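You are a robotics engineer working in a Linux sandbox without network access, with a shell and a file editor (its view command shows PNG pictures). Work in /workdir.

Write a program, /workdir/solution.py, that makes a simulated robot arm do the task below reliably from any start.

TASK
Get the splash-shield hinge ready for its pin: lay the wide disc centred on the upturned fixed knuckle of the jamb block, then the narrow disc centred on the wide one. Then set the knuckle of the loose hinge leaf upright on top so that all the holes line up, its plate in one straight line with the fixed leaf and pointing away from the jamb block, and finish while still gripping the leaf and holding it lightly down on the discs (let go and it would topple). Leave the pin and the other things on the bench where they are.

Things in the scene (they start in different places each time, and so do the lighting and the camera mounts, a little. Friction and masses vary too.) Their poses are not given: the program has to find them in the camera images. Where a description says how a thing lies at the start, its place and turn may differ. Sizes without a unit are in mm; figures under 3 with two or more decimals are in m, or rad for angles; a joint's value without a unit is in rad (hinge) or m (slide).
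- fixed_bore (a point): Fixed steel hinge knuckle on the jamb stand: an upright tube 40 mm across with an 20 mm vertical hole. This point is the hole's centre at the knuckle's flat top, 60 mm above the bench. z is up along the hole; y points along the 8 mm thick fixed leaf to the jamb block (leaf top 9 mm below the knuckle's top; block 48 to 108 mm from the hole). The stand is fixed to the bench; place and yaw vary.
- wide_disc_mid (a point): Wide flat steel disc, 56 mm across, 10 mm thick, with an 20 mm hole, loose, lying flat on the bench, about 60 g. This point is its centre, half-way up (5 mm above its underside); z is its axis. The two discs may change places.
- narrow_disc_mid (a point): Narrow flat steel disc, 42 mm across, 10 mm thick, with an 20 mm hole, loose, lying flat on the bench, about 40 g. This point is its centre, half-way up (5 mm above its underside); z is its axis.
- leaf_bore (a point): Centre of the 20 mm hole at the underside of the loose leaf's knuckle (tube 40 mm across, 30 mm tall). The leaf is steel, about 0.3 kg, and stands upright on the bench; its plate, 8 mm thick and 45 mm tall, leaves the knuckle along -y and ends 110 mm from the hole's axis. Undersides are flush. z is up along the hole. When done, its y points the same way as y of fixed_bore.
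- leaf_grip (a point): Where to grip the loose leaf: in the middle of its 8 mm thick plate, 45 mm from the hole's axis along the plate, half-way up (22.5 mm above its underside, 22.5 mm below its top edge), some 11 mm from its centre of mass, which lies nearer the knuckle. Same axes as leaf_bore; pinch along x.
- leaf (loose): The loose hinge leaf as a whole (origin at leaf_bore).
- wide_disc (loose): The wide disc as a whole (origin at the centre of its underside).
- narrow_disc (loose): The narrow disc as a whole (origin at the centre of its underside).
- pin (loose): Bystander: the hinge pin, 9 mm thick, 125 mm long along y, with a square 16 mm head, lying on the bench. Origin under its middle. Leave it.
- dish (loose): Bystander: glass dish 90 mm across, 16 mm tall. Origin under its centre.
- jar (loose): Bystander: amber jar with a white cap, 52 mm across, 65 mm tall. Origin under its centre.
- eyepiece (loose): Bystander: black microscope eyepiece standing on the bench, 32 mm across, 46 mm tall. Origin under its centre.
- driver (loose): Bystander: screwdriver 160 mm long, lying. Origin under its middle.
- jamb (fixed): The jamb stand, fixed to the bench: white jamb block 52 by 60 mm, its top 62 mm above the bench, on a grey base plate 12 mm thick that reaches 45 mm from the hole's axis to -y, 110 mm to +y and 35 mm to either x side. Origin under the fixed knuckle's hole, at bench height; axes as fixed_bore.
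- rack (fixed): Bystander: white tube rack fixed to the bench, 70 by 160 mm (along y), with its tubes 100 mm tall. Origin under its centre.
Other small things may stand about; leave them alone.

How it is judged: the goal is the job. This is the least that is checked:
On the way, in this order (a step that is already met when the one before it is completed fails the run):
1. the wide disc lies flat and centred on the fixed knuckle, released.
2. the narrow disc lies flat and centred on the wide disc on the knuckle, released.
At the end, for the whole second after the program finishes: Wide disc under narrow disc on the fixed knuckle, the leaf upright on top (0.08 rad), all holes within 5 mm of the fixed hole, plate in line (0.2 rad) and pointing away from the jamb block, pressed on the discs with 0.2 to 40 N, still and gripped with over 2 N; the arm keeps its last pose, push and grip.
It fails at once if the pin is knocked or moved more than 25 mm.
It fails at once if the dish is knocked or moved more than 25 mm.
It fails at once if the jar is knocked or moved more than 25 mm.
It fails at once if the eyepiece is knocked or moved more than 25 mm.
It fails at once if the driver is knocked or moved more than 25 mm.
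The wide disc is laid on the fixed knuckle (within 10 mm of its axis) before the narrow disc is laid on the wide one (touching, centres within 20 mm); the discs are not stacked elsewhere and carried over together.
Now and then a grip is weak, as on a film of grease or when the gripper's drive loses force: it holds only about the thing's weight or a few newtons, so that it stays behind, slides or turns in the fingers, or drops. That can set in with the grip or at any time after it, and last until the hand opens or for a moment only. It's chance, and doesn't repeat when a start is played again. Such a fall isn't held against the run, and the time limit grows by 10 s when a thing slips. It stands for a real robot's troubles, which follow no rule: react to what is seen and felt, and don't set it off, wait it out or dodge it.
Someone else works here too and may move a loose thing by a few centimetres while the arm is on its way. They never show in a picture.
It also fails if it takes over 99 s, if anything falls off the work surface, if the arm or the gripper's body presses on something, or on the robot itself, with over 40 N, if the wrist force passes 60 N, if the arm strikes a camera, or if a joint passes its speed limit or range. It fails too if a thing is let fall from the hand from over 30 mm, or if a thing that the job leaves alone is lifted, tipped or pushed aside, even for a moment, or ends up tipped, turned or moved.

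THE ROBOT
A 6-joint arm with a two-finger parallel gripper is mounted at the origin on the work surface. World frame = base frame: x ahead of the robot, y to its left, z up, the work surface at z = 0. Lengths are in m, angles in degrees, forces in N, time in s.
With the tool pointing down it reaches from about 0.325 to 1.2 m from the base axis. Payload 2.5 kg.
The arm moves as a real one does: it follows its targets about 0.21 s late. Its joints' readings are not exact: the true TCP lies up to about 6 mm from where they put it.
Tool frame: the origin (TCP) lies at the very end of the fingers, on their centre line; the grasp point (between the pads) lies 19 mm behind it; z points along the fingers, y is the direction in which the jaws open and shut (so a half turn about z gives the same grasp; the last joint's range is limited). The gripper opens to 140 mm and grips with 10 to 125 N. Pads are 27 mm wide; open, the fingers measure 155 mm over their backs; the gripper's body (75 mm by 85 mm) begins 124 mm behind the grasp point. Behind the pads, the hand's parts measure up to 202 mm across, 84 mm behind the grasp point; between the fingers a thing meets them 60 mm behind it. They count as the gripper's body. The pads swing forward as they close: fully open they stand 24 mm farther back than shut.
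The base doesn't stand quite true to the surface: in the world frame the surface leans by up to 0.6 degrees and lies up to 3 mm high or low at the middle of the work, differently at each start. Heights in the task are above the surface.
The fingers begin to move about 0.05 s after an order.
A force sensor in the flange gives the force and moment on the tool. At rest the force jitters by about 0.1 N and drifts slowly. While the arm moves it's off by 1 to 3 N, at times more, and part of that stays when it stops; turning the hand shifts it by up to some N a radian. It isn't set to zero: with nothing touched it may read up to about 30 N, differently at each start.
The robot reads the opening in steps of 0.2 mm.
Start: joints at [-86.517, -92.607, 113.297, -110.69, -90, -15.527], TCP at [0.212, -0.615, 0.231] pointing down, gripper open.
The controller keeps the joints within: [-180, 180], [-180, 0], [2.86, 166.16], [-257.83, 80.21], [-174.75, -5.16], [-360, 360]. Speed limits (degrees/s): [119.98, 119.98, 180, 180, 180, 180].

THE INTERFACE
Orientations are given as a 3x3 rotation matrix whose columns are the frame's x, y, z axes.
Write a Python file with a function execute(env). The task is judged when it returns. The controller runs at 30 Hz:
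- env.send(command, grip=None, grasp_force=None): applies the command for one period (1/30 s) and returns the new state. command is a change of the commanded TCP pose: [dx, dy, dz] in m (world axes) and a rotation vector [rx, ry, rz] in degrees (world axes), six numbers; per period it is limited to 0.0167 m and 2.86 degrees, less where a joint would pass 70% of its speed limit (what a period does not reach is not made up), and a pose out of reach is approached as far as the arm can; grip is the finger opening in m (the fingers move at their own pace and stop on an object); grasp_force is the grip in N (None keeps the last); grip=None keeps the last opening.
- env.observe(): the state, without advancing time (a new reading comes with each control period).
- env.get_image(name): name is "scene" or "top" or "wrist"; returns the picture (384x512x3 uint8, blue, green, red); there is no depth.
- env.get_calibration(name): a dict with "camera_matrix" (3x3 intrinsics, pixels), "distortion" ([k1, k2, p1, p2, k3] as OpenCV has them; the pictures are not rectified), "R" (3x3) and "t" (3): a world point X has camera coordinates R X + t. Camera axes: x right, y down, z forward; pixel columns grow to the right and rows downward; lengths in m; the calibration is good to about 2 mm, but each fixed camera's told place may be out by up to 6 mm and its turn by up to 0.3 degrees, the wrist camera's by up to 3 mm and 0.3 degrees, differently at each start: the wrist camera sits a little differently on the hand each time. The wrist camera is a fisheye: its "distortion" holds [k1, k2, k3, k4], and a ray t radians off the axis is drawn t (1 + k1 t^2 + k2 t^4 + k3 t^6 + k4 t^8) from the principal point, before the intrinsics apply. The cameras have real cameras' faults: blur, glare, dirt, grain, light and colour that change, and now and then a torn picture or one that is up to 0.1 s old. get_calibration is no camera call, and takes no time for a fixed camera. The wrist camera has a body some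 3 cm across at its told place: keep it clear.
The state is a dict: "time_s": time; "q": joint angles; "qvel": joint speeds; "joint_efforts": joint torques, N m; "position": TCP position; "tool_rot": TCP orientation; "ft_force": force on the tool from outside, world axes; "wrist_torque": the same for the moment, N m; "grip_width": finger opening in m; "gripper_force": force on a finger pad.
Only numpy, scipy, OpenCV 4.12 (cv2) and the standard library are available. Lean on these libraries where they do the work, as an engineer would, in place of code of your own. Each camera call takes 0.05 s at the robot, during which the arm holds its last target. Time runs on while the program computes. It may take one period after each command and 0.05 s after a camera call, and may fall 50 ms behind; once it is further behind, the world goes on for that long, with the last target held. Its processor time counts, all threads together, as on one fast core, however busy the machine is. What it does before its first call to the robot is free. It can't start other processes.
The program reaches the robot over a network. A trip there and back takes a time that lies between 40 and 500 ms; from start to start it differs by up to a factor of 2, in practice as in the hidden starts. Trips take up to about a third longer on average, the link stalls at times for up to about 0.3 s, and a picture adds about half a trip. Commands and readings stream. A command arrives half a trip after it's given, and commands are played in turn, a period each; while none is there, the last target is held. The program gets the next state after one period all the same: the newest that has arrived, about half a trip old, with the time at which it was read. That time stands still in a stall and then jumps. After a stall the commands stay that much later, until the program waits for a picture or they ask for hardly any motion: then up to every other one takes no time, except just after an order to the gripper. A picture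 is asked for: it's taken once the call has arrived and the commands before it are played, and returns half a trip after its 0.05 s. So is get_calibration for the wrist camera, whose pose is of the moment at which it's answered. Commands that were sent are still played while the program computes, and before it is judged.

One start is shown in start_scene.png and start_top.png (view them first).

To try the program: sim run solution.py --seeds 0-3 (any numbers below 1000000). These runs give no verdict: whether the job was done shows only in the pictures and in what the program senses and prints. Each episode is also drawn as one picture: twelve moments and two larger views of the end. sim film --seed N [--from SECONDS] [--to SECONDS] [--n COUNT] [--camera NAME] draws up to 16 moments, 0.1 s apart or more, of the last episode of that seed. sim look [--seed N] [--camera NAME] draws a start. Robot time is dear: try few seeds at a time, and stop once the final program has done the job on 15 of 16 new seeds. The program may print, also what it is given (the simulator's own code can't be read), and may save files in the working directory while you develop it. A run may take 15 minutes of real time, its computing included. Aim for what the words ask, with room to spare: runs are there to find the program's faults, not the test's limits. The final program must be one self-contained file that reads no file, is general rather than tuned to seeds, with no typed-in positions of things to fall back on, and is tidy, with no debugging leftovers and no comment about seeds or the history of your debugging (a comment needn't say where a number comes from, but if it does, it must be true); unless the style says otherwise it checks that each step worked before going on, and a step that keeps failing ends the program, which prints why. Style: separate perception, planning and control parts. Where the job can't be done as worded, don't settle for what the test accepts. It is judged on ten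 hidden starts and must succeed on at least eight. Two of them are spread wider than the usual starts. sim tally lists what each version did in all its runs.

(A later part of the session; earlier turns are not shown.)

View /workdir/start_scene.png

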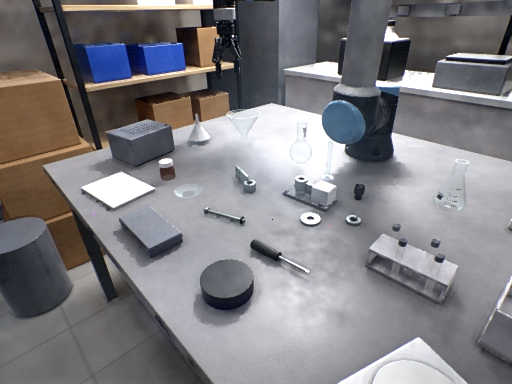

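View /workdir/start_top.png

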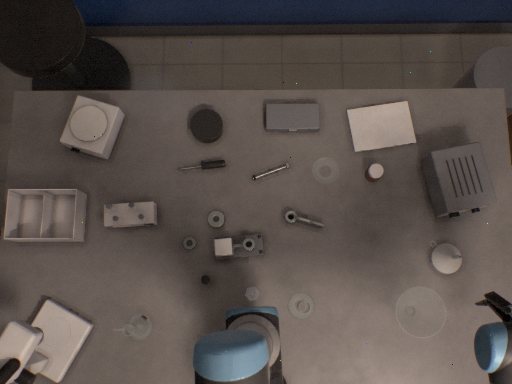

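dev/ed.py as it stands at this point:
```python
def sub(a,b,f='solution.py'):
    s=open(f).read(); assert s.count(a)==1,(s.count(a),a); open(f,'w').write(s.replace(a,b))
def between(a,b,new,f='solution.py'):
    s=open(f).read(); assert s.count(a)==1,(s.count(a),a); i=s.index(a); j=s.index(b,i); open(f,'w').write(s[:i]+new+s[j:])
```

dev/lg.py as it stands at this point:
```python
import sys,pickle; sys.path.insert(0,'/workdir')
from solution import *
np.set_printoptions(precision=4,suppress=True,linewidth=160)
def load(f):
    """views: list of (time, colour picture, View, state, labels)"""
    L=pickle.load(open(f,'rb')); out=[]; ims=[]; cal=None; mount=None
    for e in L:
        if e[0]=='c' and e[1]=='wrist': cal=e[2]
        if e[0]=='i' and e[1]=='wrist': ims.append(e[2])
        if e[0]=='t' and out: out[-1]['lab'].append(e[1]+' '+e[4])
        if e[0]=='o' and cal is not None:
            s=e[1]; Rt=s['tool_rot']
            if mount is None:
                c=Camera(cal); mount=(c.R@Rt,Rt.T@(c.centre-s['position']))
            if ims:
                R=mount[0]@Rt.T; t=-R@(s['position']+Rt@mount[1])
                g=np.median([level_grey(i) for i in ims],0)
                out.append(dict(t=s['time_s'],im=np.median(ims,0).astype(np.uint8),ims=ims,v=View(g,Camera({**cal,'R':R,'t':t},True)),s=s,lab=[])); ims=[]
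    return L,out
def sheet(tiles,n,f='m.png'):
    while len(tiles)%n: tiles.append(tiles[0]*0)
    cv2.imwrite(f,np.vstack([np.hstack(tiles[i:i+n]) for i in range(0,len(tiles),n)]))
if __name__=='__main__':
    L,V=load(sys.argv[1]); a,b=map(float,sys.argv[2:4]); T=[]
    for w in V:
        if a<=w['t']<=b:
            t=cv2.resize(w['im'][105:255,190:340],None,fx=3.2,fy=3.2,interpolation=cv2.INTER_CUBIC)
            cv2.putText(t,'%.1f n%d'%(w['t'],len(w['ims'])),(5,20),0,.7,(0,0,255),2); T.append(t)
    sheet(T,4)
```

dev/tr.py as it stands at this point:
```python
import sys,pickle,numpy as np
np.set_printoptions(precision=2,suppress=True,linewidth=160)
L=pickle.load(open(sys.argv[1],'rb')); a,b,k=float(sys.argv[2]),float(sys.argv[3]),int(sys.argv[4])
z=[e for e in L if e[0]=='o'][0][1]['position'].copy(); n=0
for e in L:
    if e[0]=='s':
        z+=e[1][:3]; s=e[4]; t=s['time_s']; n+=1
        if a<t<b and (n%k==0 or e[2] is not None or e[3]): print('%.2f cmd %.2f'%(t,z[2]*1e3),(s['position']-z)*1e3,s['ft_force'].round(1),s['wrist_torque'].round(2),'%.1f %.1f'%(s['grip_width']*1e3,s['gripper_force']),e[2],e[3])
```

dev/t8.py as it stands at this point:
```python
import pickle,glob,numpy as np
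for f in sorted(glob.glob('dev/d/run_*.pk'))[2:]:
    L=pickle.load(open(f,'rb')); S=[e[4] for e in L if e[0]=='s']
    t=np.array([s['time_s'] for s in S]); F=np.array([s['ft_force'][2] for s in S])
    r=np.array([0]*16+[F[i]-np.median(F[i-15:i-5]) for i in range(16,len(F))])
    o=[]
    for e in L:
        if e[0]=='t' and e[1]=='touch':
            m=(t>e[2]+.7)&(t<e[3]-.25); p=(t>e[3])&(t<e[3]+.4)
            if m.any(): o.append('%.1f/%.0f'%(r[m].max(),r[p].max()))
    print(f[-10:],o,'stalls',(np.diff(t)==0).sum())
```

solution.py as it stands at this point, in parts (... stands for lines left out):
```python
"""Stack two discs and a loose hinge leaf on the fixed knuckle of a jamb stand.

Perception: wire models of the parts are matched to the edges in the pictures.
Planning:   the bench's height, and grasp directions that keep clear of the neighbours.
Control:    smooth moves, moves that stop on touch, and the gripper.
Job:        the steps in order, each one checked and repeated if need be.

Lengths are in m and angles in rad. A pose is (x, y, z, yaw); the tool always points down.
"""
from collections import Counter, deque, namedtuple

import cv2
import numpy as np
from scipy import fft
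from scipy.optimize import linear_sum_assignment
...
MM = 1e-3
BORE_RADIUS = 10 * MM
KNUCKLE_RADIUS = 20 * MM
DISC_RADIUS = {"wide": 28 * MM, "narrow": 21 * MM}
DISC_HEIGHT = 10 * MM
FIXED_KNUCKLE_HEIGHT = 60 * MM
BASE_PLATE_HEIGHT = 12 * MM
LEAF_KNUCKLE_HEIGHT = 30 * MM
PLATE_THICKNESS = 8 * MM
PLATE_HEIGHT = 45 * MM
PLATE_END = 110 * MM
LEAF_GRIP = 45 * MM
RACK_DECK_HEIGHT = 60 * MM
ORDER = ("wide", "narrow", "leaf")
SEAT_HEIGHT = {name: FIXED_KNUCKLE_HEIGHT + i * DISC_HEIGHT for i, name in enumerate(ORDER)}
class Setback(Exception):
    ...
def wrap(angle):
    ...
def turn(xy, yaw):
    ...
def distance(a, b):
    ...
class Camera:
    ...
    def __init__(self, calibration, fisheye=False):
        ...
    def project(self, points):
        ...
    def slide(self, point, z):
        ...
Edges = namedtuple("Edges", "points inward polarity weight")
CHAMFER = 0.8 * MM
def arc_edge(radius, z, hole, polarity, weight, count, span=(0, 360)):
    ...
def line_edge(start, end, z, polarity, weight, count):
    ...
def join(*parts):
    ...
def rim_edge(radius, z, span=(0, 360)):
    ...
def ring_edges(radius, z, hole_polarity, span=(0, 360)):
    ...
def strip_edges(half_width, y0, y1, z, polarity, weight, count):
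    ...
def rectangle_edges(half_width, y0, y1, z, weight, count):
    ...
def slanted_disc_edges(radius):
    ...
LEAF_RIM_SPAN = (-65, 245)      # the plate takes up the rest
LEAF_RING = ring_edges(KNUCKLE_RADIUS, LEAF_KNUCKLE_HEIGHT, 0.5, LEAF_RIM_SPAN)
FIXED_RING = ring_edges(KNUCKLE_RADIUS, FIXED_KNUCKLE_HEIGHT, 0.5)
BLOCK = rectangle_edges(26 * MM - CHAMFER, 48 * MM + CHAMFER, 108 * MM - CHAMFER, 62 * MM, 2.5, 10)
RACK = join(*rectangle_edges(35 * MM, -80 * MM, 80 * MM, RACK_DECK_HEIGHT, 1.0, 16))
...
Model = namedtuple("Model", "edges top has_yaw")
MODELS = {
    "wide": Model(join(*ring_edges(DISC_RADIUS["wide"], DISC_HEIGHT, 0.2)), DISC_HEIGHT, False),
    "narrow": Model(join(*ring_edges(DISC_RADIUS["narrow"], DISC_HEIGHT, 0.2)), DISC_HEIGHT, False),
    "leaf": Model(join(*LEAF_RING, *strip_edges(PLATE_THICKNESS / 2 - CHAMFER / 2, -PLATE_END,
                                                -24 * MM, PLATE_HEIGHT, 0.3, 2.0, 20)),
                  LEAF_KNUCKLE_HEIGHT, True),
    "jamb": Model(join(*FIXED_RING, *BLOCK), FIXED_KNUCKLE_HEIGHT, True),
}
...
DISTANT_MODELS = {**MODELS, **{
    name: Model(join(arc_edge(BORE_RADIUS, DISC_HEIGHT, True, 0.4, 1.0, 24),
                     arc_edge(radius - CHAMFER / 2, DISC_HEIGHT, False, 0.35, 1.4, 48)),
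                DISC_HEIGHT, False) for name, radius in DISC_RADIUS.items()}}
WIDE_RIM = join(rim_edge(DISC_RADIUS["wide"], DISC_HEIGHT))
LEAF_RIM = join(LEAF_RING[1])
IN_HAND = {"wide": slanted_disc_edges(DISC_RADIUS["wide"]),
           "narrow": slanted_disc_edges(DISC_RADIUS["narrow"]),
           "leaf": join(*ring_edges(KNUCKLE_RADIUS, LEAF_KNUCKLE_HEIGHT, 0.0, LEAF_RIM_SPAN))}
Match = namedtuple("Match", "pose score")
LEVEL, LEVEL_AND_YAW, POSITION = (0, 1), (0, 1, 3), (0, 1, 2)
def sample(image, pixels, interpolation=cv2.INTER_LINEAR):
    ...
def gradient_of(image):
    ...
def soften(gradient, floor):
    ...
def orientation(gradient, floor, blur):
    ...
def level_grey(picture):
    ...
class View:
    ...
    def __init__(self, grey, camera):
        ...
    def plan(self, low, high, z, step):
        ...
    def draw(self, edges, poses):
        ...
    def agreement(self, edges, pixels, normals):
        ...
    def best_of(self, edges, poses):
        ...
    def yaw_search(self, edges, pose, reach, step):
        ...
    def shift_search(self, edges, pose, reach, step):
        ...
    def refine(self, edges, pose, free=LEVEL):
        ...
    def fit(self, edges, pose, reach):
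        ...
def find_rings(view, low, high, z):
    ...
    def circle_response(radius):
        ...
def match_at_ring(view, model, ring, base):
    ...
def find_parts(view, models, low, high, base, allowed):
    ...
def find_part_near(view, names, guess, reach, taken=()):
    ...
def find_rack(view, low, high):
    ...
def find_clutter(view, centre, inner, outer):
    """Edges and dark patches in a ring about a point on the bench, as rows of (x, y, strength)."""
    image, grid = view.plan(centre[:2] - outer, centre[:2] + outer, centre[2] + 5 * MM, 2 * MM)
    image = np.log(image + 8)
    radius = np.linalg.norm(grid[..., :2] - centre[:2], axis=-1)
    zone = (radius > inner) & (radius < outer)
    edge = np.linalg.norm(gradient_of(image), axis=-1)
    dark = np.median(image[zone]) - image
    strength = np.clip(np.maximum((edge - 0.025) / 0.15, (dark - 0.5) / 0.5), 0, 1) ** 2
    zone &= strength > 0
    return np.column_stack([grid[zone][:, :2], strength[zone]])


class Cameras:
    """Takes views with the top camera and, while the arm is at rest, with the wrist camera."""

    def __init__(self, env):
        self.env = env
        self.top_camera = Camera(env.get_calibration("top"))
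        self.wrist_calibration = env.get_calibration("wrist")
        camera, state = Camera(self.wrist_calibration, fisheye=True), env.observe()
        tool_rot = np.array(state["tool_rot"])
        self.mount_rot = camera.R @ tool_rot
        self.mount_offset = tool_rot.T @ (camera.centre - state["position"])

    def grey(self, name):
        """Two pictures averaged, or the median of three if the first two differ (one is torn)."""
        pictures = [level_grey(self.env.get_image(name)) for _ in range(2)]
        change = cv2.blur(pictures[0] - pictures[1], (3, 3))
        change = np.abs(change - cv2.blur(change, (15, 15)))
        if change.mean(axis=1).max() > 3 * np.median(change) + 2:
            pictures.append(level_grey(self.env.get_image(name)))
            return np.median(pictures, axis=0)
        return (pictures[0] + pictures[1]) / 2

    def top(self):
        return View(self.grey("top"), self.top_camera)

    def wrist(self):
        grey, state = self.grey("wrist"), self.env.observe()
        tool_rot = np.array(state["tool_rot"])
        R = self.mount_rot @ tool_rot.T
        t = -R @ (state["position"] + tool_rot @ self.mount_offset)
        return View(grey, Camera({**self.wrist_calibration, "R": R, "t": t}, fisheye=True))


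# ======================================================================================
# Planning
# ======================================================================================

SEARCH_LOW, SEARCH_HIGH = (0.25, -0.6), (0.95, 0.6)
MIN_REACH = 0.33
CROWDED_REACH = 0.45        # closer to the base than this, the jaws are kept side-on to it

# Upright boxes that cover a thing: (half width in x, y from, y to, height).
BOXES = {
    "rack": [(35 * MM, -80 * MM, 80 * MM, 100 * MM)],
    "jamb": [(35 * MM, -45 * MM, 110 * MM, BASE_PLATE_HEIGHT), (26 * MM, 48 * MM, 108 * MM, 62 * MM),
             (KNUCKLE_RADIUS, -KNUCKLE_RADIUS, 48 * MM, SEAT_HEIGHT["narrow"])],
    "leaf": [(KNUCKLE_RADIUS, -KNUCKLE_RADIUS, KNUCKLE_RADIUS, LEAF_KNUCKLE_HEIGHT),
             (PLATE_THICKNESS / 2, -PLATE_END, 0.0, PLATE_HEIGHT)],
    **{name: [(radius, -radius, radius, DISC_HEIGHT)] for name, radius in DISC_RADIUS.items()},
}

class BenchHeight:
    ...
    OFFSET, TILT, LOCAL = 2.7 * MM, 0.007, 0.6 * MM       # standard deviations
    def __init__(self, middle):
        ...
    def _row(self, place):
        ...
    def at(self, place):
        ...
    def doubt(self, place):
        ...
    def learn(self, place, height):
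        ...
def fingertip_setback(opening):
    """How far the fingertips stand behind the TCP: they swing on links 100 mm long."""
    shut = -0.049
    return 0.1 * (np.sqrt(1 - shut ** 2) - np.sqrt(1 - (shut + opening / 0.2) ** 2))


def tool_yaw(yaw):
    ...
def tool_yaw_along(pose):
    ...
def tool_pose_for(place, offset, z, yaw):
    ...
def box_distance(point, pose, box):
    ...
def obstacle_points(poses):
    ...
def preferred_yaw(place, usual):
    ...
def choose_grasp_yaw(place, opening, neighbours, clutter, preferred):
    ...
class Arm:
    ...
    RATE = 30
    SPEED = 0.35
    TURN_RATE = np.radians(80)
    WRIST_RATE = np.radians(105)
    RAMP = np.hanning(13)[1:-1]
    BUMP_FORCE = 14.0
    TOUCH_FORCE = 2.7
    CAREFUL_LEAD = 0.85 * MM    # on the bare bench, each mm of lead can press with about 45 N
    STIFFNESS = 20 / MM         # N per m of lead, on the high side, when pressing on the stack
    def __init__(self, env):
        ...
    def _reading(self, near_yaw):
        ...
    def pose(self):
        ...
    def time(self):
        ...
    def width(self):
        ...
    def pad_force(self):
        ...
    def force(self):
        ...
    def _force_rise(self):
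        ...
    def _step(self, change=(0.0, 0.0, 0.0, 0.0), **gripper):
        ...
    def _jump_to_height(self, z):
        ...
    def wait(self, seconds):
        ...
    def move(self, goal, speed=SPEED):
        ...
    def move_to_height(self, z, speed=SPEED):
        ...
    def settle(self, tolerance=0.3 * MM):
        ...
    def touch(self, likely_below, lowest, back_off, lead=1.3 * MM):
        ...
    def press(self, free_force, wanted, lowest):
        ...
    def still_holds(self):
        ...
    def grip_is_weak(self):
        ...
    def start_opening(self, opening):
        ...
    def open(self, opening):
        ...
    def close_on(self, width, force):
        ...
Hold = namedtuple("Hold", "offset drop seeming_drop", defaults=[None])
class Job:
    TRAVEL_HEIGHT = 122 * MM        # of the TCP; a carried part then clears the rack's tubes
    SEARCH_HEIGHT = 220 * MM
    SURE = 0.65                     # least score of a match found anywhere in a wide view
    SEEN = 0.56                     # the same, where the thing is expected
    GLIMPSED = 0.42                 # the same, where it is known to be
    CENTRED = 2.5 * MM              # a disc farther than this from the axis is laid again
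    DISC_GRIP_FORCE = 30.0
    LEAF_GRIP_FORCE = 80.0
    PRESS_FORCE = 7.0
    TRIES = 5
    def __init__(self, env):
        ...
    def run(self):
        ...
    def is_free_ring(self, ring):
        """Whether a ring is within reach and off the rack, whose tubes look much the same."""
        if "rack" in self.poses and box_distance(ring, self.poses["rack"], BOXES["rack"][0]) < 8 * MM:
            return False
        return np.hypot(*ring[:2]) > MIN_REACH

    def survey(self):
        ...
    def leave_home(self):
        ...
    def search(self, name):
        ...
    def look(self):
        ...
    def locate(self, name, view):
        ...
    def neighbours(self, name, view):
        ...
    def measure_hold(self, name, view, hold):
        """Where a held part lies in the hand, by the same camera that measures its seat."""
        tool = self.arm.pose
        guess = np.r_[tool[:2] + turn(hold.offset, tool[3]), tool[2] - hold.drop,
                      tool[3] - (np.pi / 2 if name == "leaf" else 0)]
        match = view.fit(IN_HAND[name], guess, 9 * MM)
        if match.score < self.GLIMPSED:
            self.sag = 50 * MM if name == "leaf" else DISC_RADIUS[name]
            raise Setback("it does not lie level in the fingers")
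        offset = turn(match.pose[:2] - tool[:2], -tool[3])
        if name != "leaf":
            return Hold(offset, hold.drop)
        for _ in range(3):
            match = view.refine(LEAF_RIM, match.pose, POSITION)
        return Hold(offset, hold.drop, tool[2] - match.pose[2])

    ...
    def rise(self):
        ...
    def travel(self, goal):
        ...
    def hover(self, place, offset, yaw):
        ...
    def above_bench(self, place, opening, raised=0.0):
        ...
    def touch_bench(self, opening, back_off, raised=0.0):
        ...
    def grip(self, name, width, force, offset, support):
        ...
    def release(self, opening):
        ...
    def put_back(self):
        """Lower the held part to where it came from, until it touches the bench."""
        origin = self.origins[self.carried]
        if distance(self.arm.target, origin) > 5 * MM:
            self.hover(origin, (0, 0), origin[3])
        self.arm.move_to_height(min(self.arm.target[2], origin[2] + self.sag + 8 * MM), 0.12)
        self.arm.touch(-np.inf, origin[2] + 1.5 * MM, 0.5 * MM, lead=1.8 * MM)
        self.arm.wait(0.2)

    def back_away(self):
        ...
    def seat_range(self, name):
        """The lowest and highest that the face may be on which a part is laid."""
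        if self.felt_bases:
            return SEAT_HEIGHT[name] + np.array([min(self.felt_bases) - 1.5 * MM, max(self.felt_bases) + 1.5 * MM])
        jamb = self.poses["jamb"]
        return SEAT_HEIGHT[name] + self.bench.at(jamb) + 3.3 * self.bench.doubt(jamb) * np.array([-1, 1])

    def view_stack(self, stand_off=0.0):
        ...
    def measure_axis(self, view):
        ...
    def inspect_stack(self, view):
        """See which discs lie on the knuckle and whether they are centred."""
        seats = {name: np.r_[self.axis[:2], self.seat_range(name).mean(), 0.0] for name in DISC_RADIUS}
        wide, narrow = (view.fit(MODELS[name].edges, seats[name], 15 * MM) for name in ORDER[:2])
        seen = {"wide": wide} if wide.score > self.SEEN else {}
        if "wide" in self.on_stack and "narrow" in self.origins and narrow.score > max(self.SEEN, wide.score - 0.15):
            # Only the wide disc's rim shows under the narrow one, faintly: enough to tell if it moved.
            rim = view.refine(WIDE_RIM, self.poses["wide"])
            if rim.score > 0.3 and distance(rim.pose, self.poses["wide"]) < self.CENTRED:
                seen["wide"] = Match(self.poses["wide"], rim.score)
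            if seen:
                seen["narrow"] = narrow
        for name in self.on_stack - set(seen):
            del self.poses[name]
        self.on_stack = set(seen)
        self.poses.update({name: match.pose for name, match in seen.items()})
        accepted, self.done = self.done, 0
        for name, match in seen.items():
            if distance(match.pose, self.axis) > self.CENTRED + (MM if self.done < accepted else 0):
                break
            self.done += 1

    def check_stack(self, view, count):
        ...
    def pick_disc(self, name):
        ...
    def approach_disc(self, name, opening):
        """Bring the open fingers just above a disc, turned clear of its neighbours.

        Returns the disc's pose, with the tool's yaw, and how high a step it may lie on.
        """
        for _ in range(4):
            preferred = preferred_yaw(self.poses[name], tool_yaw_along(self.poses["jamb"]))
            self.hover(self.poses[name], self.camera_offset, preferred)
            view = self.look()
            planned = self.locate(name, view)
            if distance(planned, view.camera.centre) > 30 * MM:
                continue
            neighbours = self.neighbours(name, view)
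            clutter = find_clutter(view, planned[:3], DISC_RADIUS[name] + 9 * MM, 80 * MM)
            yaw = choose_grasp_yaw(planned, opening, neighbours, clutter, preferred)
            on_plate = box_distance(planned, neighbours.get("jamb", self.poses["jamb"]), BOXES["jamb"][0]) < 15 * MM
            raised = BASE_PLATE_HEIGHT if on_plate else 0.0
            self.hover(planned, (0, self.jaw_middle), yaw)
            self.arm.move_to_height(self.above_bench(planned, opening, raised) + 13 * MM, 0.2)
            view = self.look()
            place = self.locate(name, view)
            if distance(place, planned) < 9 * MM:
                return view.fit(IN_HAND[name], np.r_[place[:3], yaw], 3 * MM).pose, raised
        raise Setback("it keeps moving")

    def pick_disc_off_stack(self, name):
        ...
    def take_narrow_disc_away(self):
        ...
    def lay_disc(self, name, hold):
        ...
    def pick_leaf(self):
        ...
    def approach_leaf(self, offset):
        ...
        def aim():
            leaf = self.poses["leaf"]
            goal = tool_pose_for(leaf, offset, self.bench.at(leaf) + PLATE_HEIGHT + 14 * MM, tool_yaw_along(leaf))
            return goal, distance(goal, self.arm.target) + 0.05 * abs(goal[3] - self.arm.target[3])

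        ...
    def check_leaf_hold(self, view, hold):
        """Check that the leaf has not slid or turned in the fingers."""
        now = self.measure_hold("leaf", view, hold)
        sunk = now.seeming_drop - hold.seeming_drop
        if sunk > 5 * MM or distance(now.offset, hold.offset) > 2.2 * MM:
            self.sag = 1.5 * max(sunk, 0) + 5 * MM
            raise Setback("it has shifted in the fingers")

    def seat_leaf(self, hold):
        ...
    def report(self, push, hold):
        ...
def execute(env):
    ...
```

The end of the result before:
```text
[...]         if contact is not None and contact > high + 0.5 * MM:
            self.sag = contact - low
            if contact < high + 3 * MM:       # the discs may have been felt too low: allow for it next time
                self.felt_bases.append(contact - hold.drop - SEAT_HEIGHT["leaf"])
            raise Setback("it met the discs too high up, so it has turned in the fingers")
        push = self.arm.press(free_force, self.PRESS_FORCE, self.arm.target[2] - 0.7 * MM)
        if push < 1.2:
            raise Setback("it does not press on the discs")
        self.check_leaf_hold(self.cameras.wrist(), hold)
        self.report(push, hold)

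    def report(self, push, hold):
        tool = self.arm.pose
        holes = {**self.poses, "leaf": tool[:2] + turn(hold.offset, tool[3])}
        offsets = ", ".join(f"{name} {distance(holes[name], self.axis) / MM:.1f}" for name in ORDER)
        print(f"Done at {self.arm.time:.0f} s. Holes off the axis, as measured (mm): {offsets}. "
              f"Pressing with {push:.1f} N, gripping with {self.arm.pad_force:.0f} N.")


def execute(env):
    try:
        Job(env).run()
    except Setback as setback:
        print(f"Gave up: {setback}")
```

```bash
cd /workdir; cat > dev/e7.py <<'E'
from ed import *
sub("self.sag = 1.5 * max(sunk, 0) + 5 * MM","self.sag = 1.5 * (max(sunk, 0) + 12 * MM)       # the picture may understate it")
sub('self.sag = 50 * MM if name','self.sag = 65 * MM if name')
sub("self.arm.touch(-np.inf, origin[2] + 1.5 * MM, 0.5 * MM, lead=1.8 * MM)","self.arm.touch(origin[2] + 4 * MM, origin[2] + 1.5 * MM, 0.5 * MM, lead=2.6 * MM)")
sub("origin[2] + self.sag + 8 * MM), 0.12)","origin[2] + self.sag + 6 * MM), 0.12)")
sub("they swing on links 100 mm long.","modelled as a swing on 100 mm links.")
sub('''            return SEAT_HEIGHT[name] + np.array([min(self.felt_bases) - 1.5 * MM, max(self.felt_bases) + 1.5 * MM])
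        jamb = self.poses["jamb"]
        return SEAT_HEIGHT[name] + self.bench.at(jamb) + 3.3 * self.bench.doubt(jamb) * np.array([-1, 1])
''','''            low, high, margin = min(self.felt_bases), max(self.felt_bases), 1.5 * MM
        else:
            low = high = self.bench.at(self.poses["jamb"])
            margin = 3.3 * self.bench.doubt(self.poses["jamb"])
        return SEAT_HEIGHT[name] + np.array([low - margin, high + margin])
''')
sub('''        if "wide" in self.on_stack and "narrow" in self.origins and narrow.score > max(self.SEEN, wide.score - 0.15):
''','''        may_be_two = "wide" in self.on_stack and "narrow" in self.origins
        if may_be_two and narrow.score > max(self.SEEN, wide.score - 0.15):
''')
sub('''            on_plate = box_distance(planned, neighbours.get("jamb", self.poses["jamb"]), BOXES["jamb"][0]) < 15 * MM
''','''            on_plate = "jamb" in neighbours and box_distance(planned, neighbours["jamb"], BASE_PLATE) < 15 * MM
''')
sub('''            goal = tool_pose_for(leaf, offset, self.bench.at(leaf) + PLATE_HEIGHT + 14 * MM, tool_yaw_along(leaf))
''','''            above_plate = self.bench.at(leaf) + PLATE_HEIGHT + 14 * MM
            goal = tool_pose_for(leaf, offset, above_plate, tool_yaw_along(leaf))
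''')
sub('''BOXES = {
    "rack": [(35 * MM, -80 * MM, 80 * MM, 100 * MM)],
    "jamb": [(35 * MM, -45 * MM, 110 * MM, BASE_PLATE_HEIGHT), (26''','''RACK_BOX = (35 * MM, -80 * MM, 80 * MM, 100 * MM)
BASE_PLATE = (35 * MM, -45 * MM, 110 * MM, BASE_PLATE_HEIGHT)
BOXES = {
    "rack": [RACK_BOX],
    "jamb": [BASE_PLATE, (26''')
sub('BOXES["rack"][0]','RACK_BOX')
sub("Lengths are in m and angles in rad.","Lengths are in m and angles in rad unless noted.")
E
python3 dev/e7.py; wc solution.py; grep -n "^def \|^class " solution.py | awk '{print $2}' | sort | uniq -d
cat > dev/t10.py <<'E'
from lg import *
import glob
R=[]
for f in sorted(glob.glob('dev/d/run_*.pk'))[2:]:
    L,V=load(f)
    for w in V:
        p=[level_grey(i) for i in w['ims']]
        c=cv2.blur(p[0]-p[1],(3,3)); c=np.abs(c-cv2.blur(c,(15,15)))
        R.append((c.mean(1).max()/(3*np.median(c)+2),len(p),f[-10:],w['t'],w['ims']))
R.sort(key=lambda r:-r[0]); print(len(R),[(round(float(r[0]),2),r[1]) for r in R[:25]])
sheet([i for r in R[:6] for i in r[4][:2]],4)
E
python3 dev/t10.py
```

View /workdir/m.png

```text
 1161  6279 54036 solution.py
233 [(1.19, 3), (1.01, 3), (0.94, 2), (0.9, 2), (0.88, 2), (0.84, 2), (0.8, 2), (0.78, 2), (0.78, 2), (0.77, 2), (0.76, 2), (0.76, 2), (0.76, 2), (0.76, 2), (0.75, 2), (0.75, 2), (0.75, 2), (0.74, 2), (0.73, 2), (0.7, 2), (0.7, 2), (0.68, 2), (0.66, 2), (0.65, 2), (0.65, 2)]
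```

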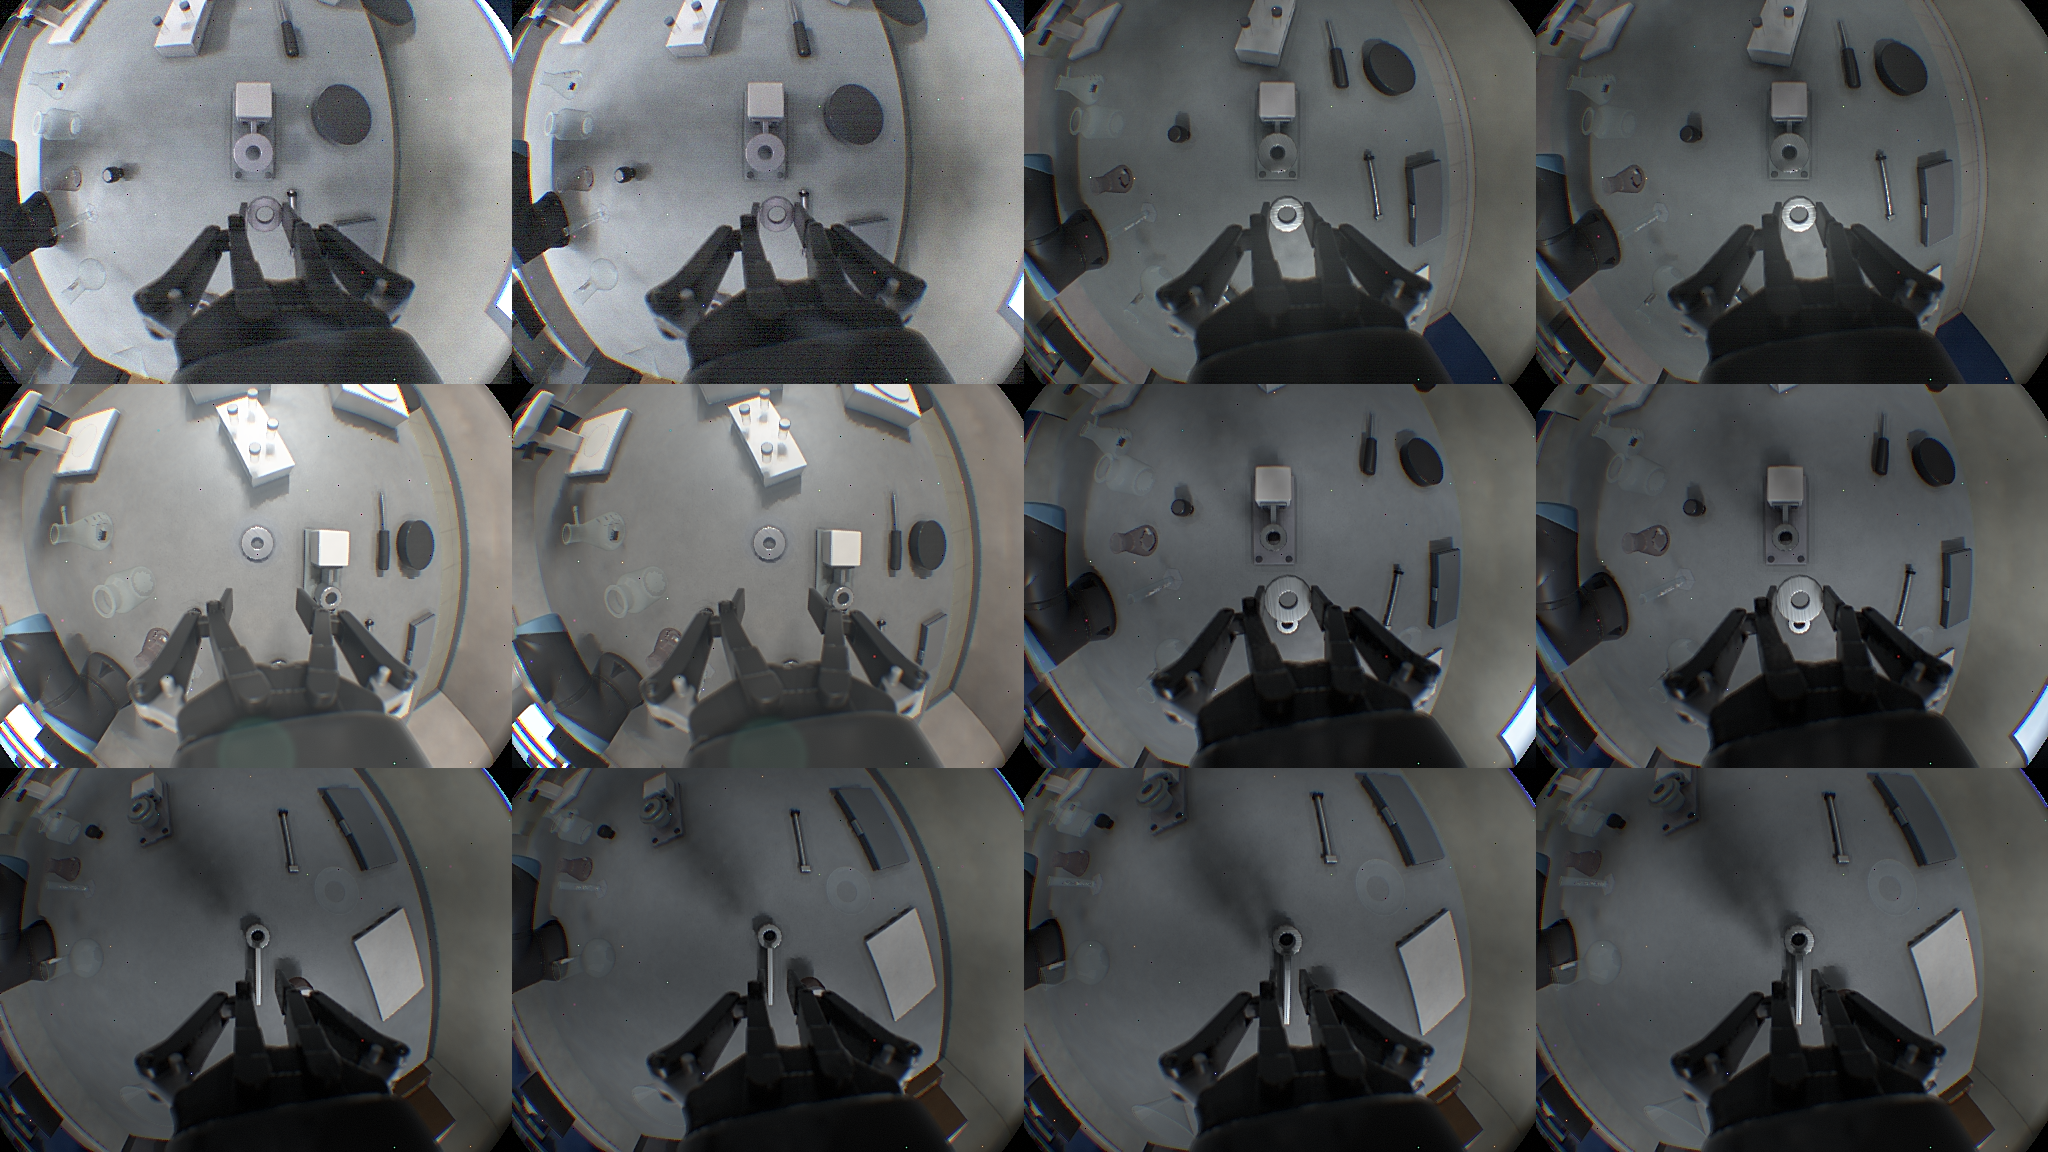

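```bash
cd /workdir; python3 - <<'E'
import sys; sys.path.insert(0,'dev')
from lg import *
L,V=load('dev/d/run_2181094.pk')
T=[cv2.convertScaleAbs(cv2.resize(w['im'][140:320,190:400],None,fx=3,fy=3,interpolation=cv2.INTER_CUBIC),alpha=2.5) for w in V if 44<w['t']<54]
tops=[e[2] for e in L if e[0]=='i' and e[1]=='top']; cam=Camera([e[2] for e in L if e[0]=='c' and e[1]=='top'][0])
for im in (tops[0],tops[-1]):
    g=np.stack(np.broadcast_arrays(np.linspace(.75,.5,540)[:,None],np.linspace(-.17,-.46,630)[None],.065),-1)
    T.append(cv2.convertScaleAbs(sample(im,cam.project(g),cv2.INTER_CUBIC),alpha=1.5))
sheet(T,3)
E
python3 dev/tr.py dev/d/run_2181094.pk 46.8 50.6 5
```

View /workdir/m.png

```text
46.88 cmd 58.26 [-0.01 -0.01  0.54] [ 7.1 16.1 -2.7] [-0.78  0.26 -0.61] 26.0 0.0 None None
47.04 cmd 50.86 [0.01 0.02 7.8 ] [ 6.9 15.9 -3.2] [-0.78  0.24 -0.62] 26.0 0.0 None None
47.21 cmd 38.12 [ 0.09 -0.01 17.62] [ 6.9 15.9 -3.5] [-0.78  0.24 -0.62] 26.0 0.0 None None
47.38 cmd 25.22 [ 0.09  0.01 21.44] [ 7.  15.8 -3.2] [-0.76  0.24 -0.61] 26.0 0.0 None None
47.54 cmd 12.48 [ 0.06  0.04 22.12] [ 8.  14.8 -3.9] [-0.76  0.25 -0.61] 26.0 0.0 None None
47.71 cmd 5.08 [ 0.04  0.02 16.81] [ 7.2 15.1 -2.9] [-0.75  0.23 -0.6 ] 26.0 0.0 None None
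47.88 cmd 4.57 [-0.06  0.05  6.38] [ 6.7 15.9 -2.8] [-0.77  0.26 -0.62] 26.0 0.0 None None
48.04 cmd 4.57 [-0.09  0.06  1.46] [ 7.2 16.  -4.4] [-0.8   0.23 -0.61] 26.0 0.0 None None
48.21 cmd 4.57 [-0.03  0.    0.3 ] [ 7.  15.9 -3.6] [-0.79  0.23 -0.61] 26.0 0.0 None None
48.38 cmd 4.57 [-0.01 -0.    0.06] [ 7.  15.9 -3.4] [-0.81  0.23 -0.6 ] 26.0 0.0 None None
48.54 cmd 3.28 [-0.   -0.01  1.27] [ 7.  16.1 -3.1] [-0.79  0.25 -0.63] 26.0 0.0 None None
48.71 cmd 2.55 [-0.01 -0.01  1.17] [ 7.5 16.5 -2.8] [-0.79  0.26 -0.64] 26.0 0.0 None None
48.88 cmd 1.95 [-0.01  0.    1.16] [ 7.5 16.1 -2.7] [-0.78  0.27 -0.63] 26.0 0.0 None None
49.04 cmd 1.26 [-0.02 -0.    1.16] [ 7.2 16.1 -3. ] [-0.77  0.26 -0.63] 26.0 0.0 None None
49.21 cmd 0.60 [-0.   -0.01  1.16] [ 7.5 16.1 -3.5] [-0.79  0.25 -0.63] 26.0 0.0 None None
49.38 cmd 0.20 [-0.02 -0.    0.9 ] [ 7.5 16.3 -2.9] [-0.81  0.27 -0.64] 26.0 0.0 None None
49.54 cmd -0.26 [-0.   -0.01  0.76] [ 7.2 17.  -1.6] [-0.7   0.32 -0.65] 26.0 1.1 None None
49.71 cmd 4.98 [ 0.15 -0.1  -4.59] [ 3.  19.7  8.4] [ 0.4  1.6 -0.6] 26.0 5.8 None None
49.88 cmd 4.98 [-0.01 -0.01 -2.13] [ 7.4 15.1 -3.9] [-0.79  0.21 -0.61] 26.0 0.0 None None
50.04 cmd 4.98 [ 0.03 -0.03 -0.45] [ 6.9 15.7 -4.6] [-0.81  0.21 -0.61] 26.0 0.0 0.0 80.0
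50.21 cmd 4.98 [ 0.01 -0.01 -0.09] [ 6.9 16.1 -4.7] [-0.84  0.21 -0.62] 14.1 0.0 None None
50.37 cmd 4.98 [ 0.19 -0.18  0.19] [ 7.7 15.7 -2.9] [-0.98 -0.07 -0.64] 5.7 79.6 None None
```

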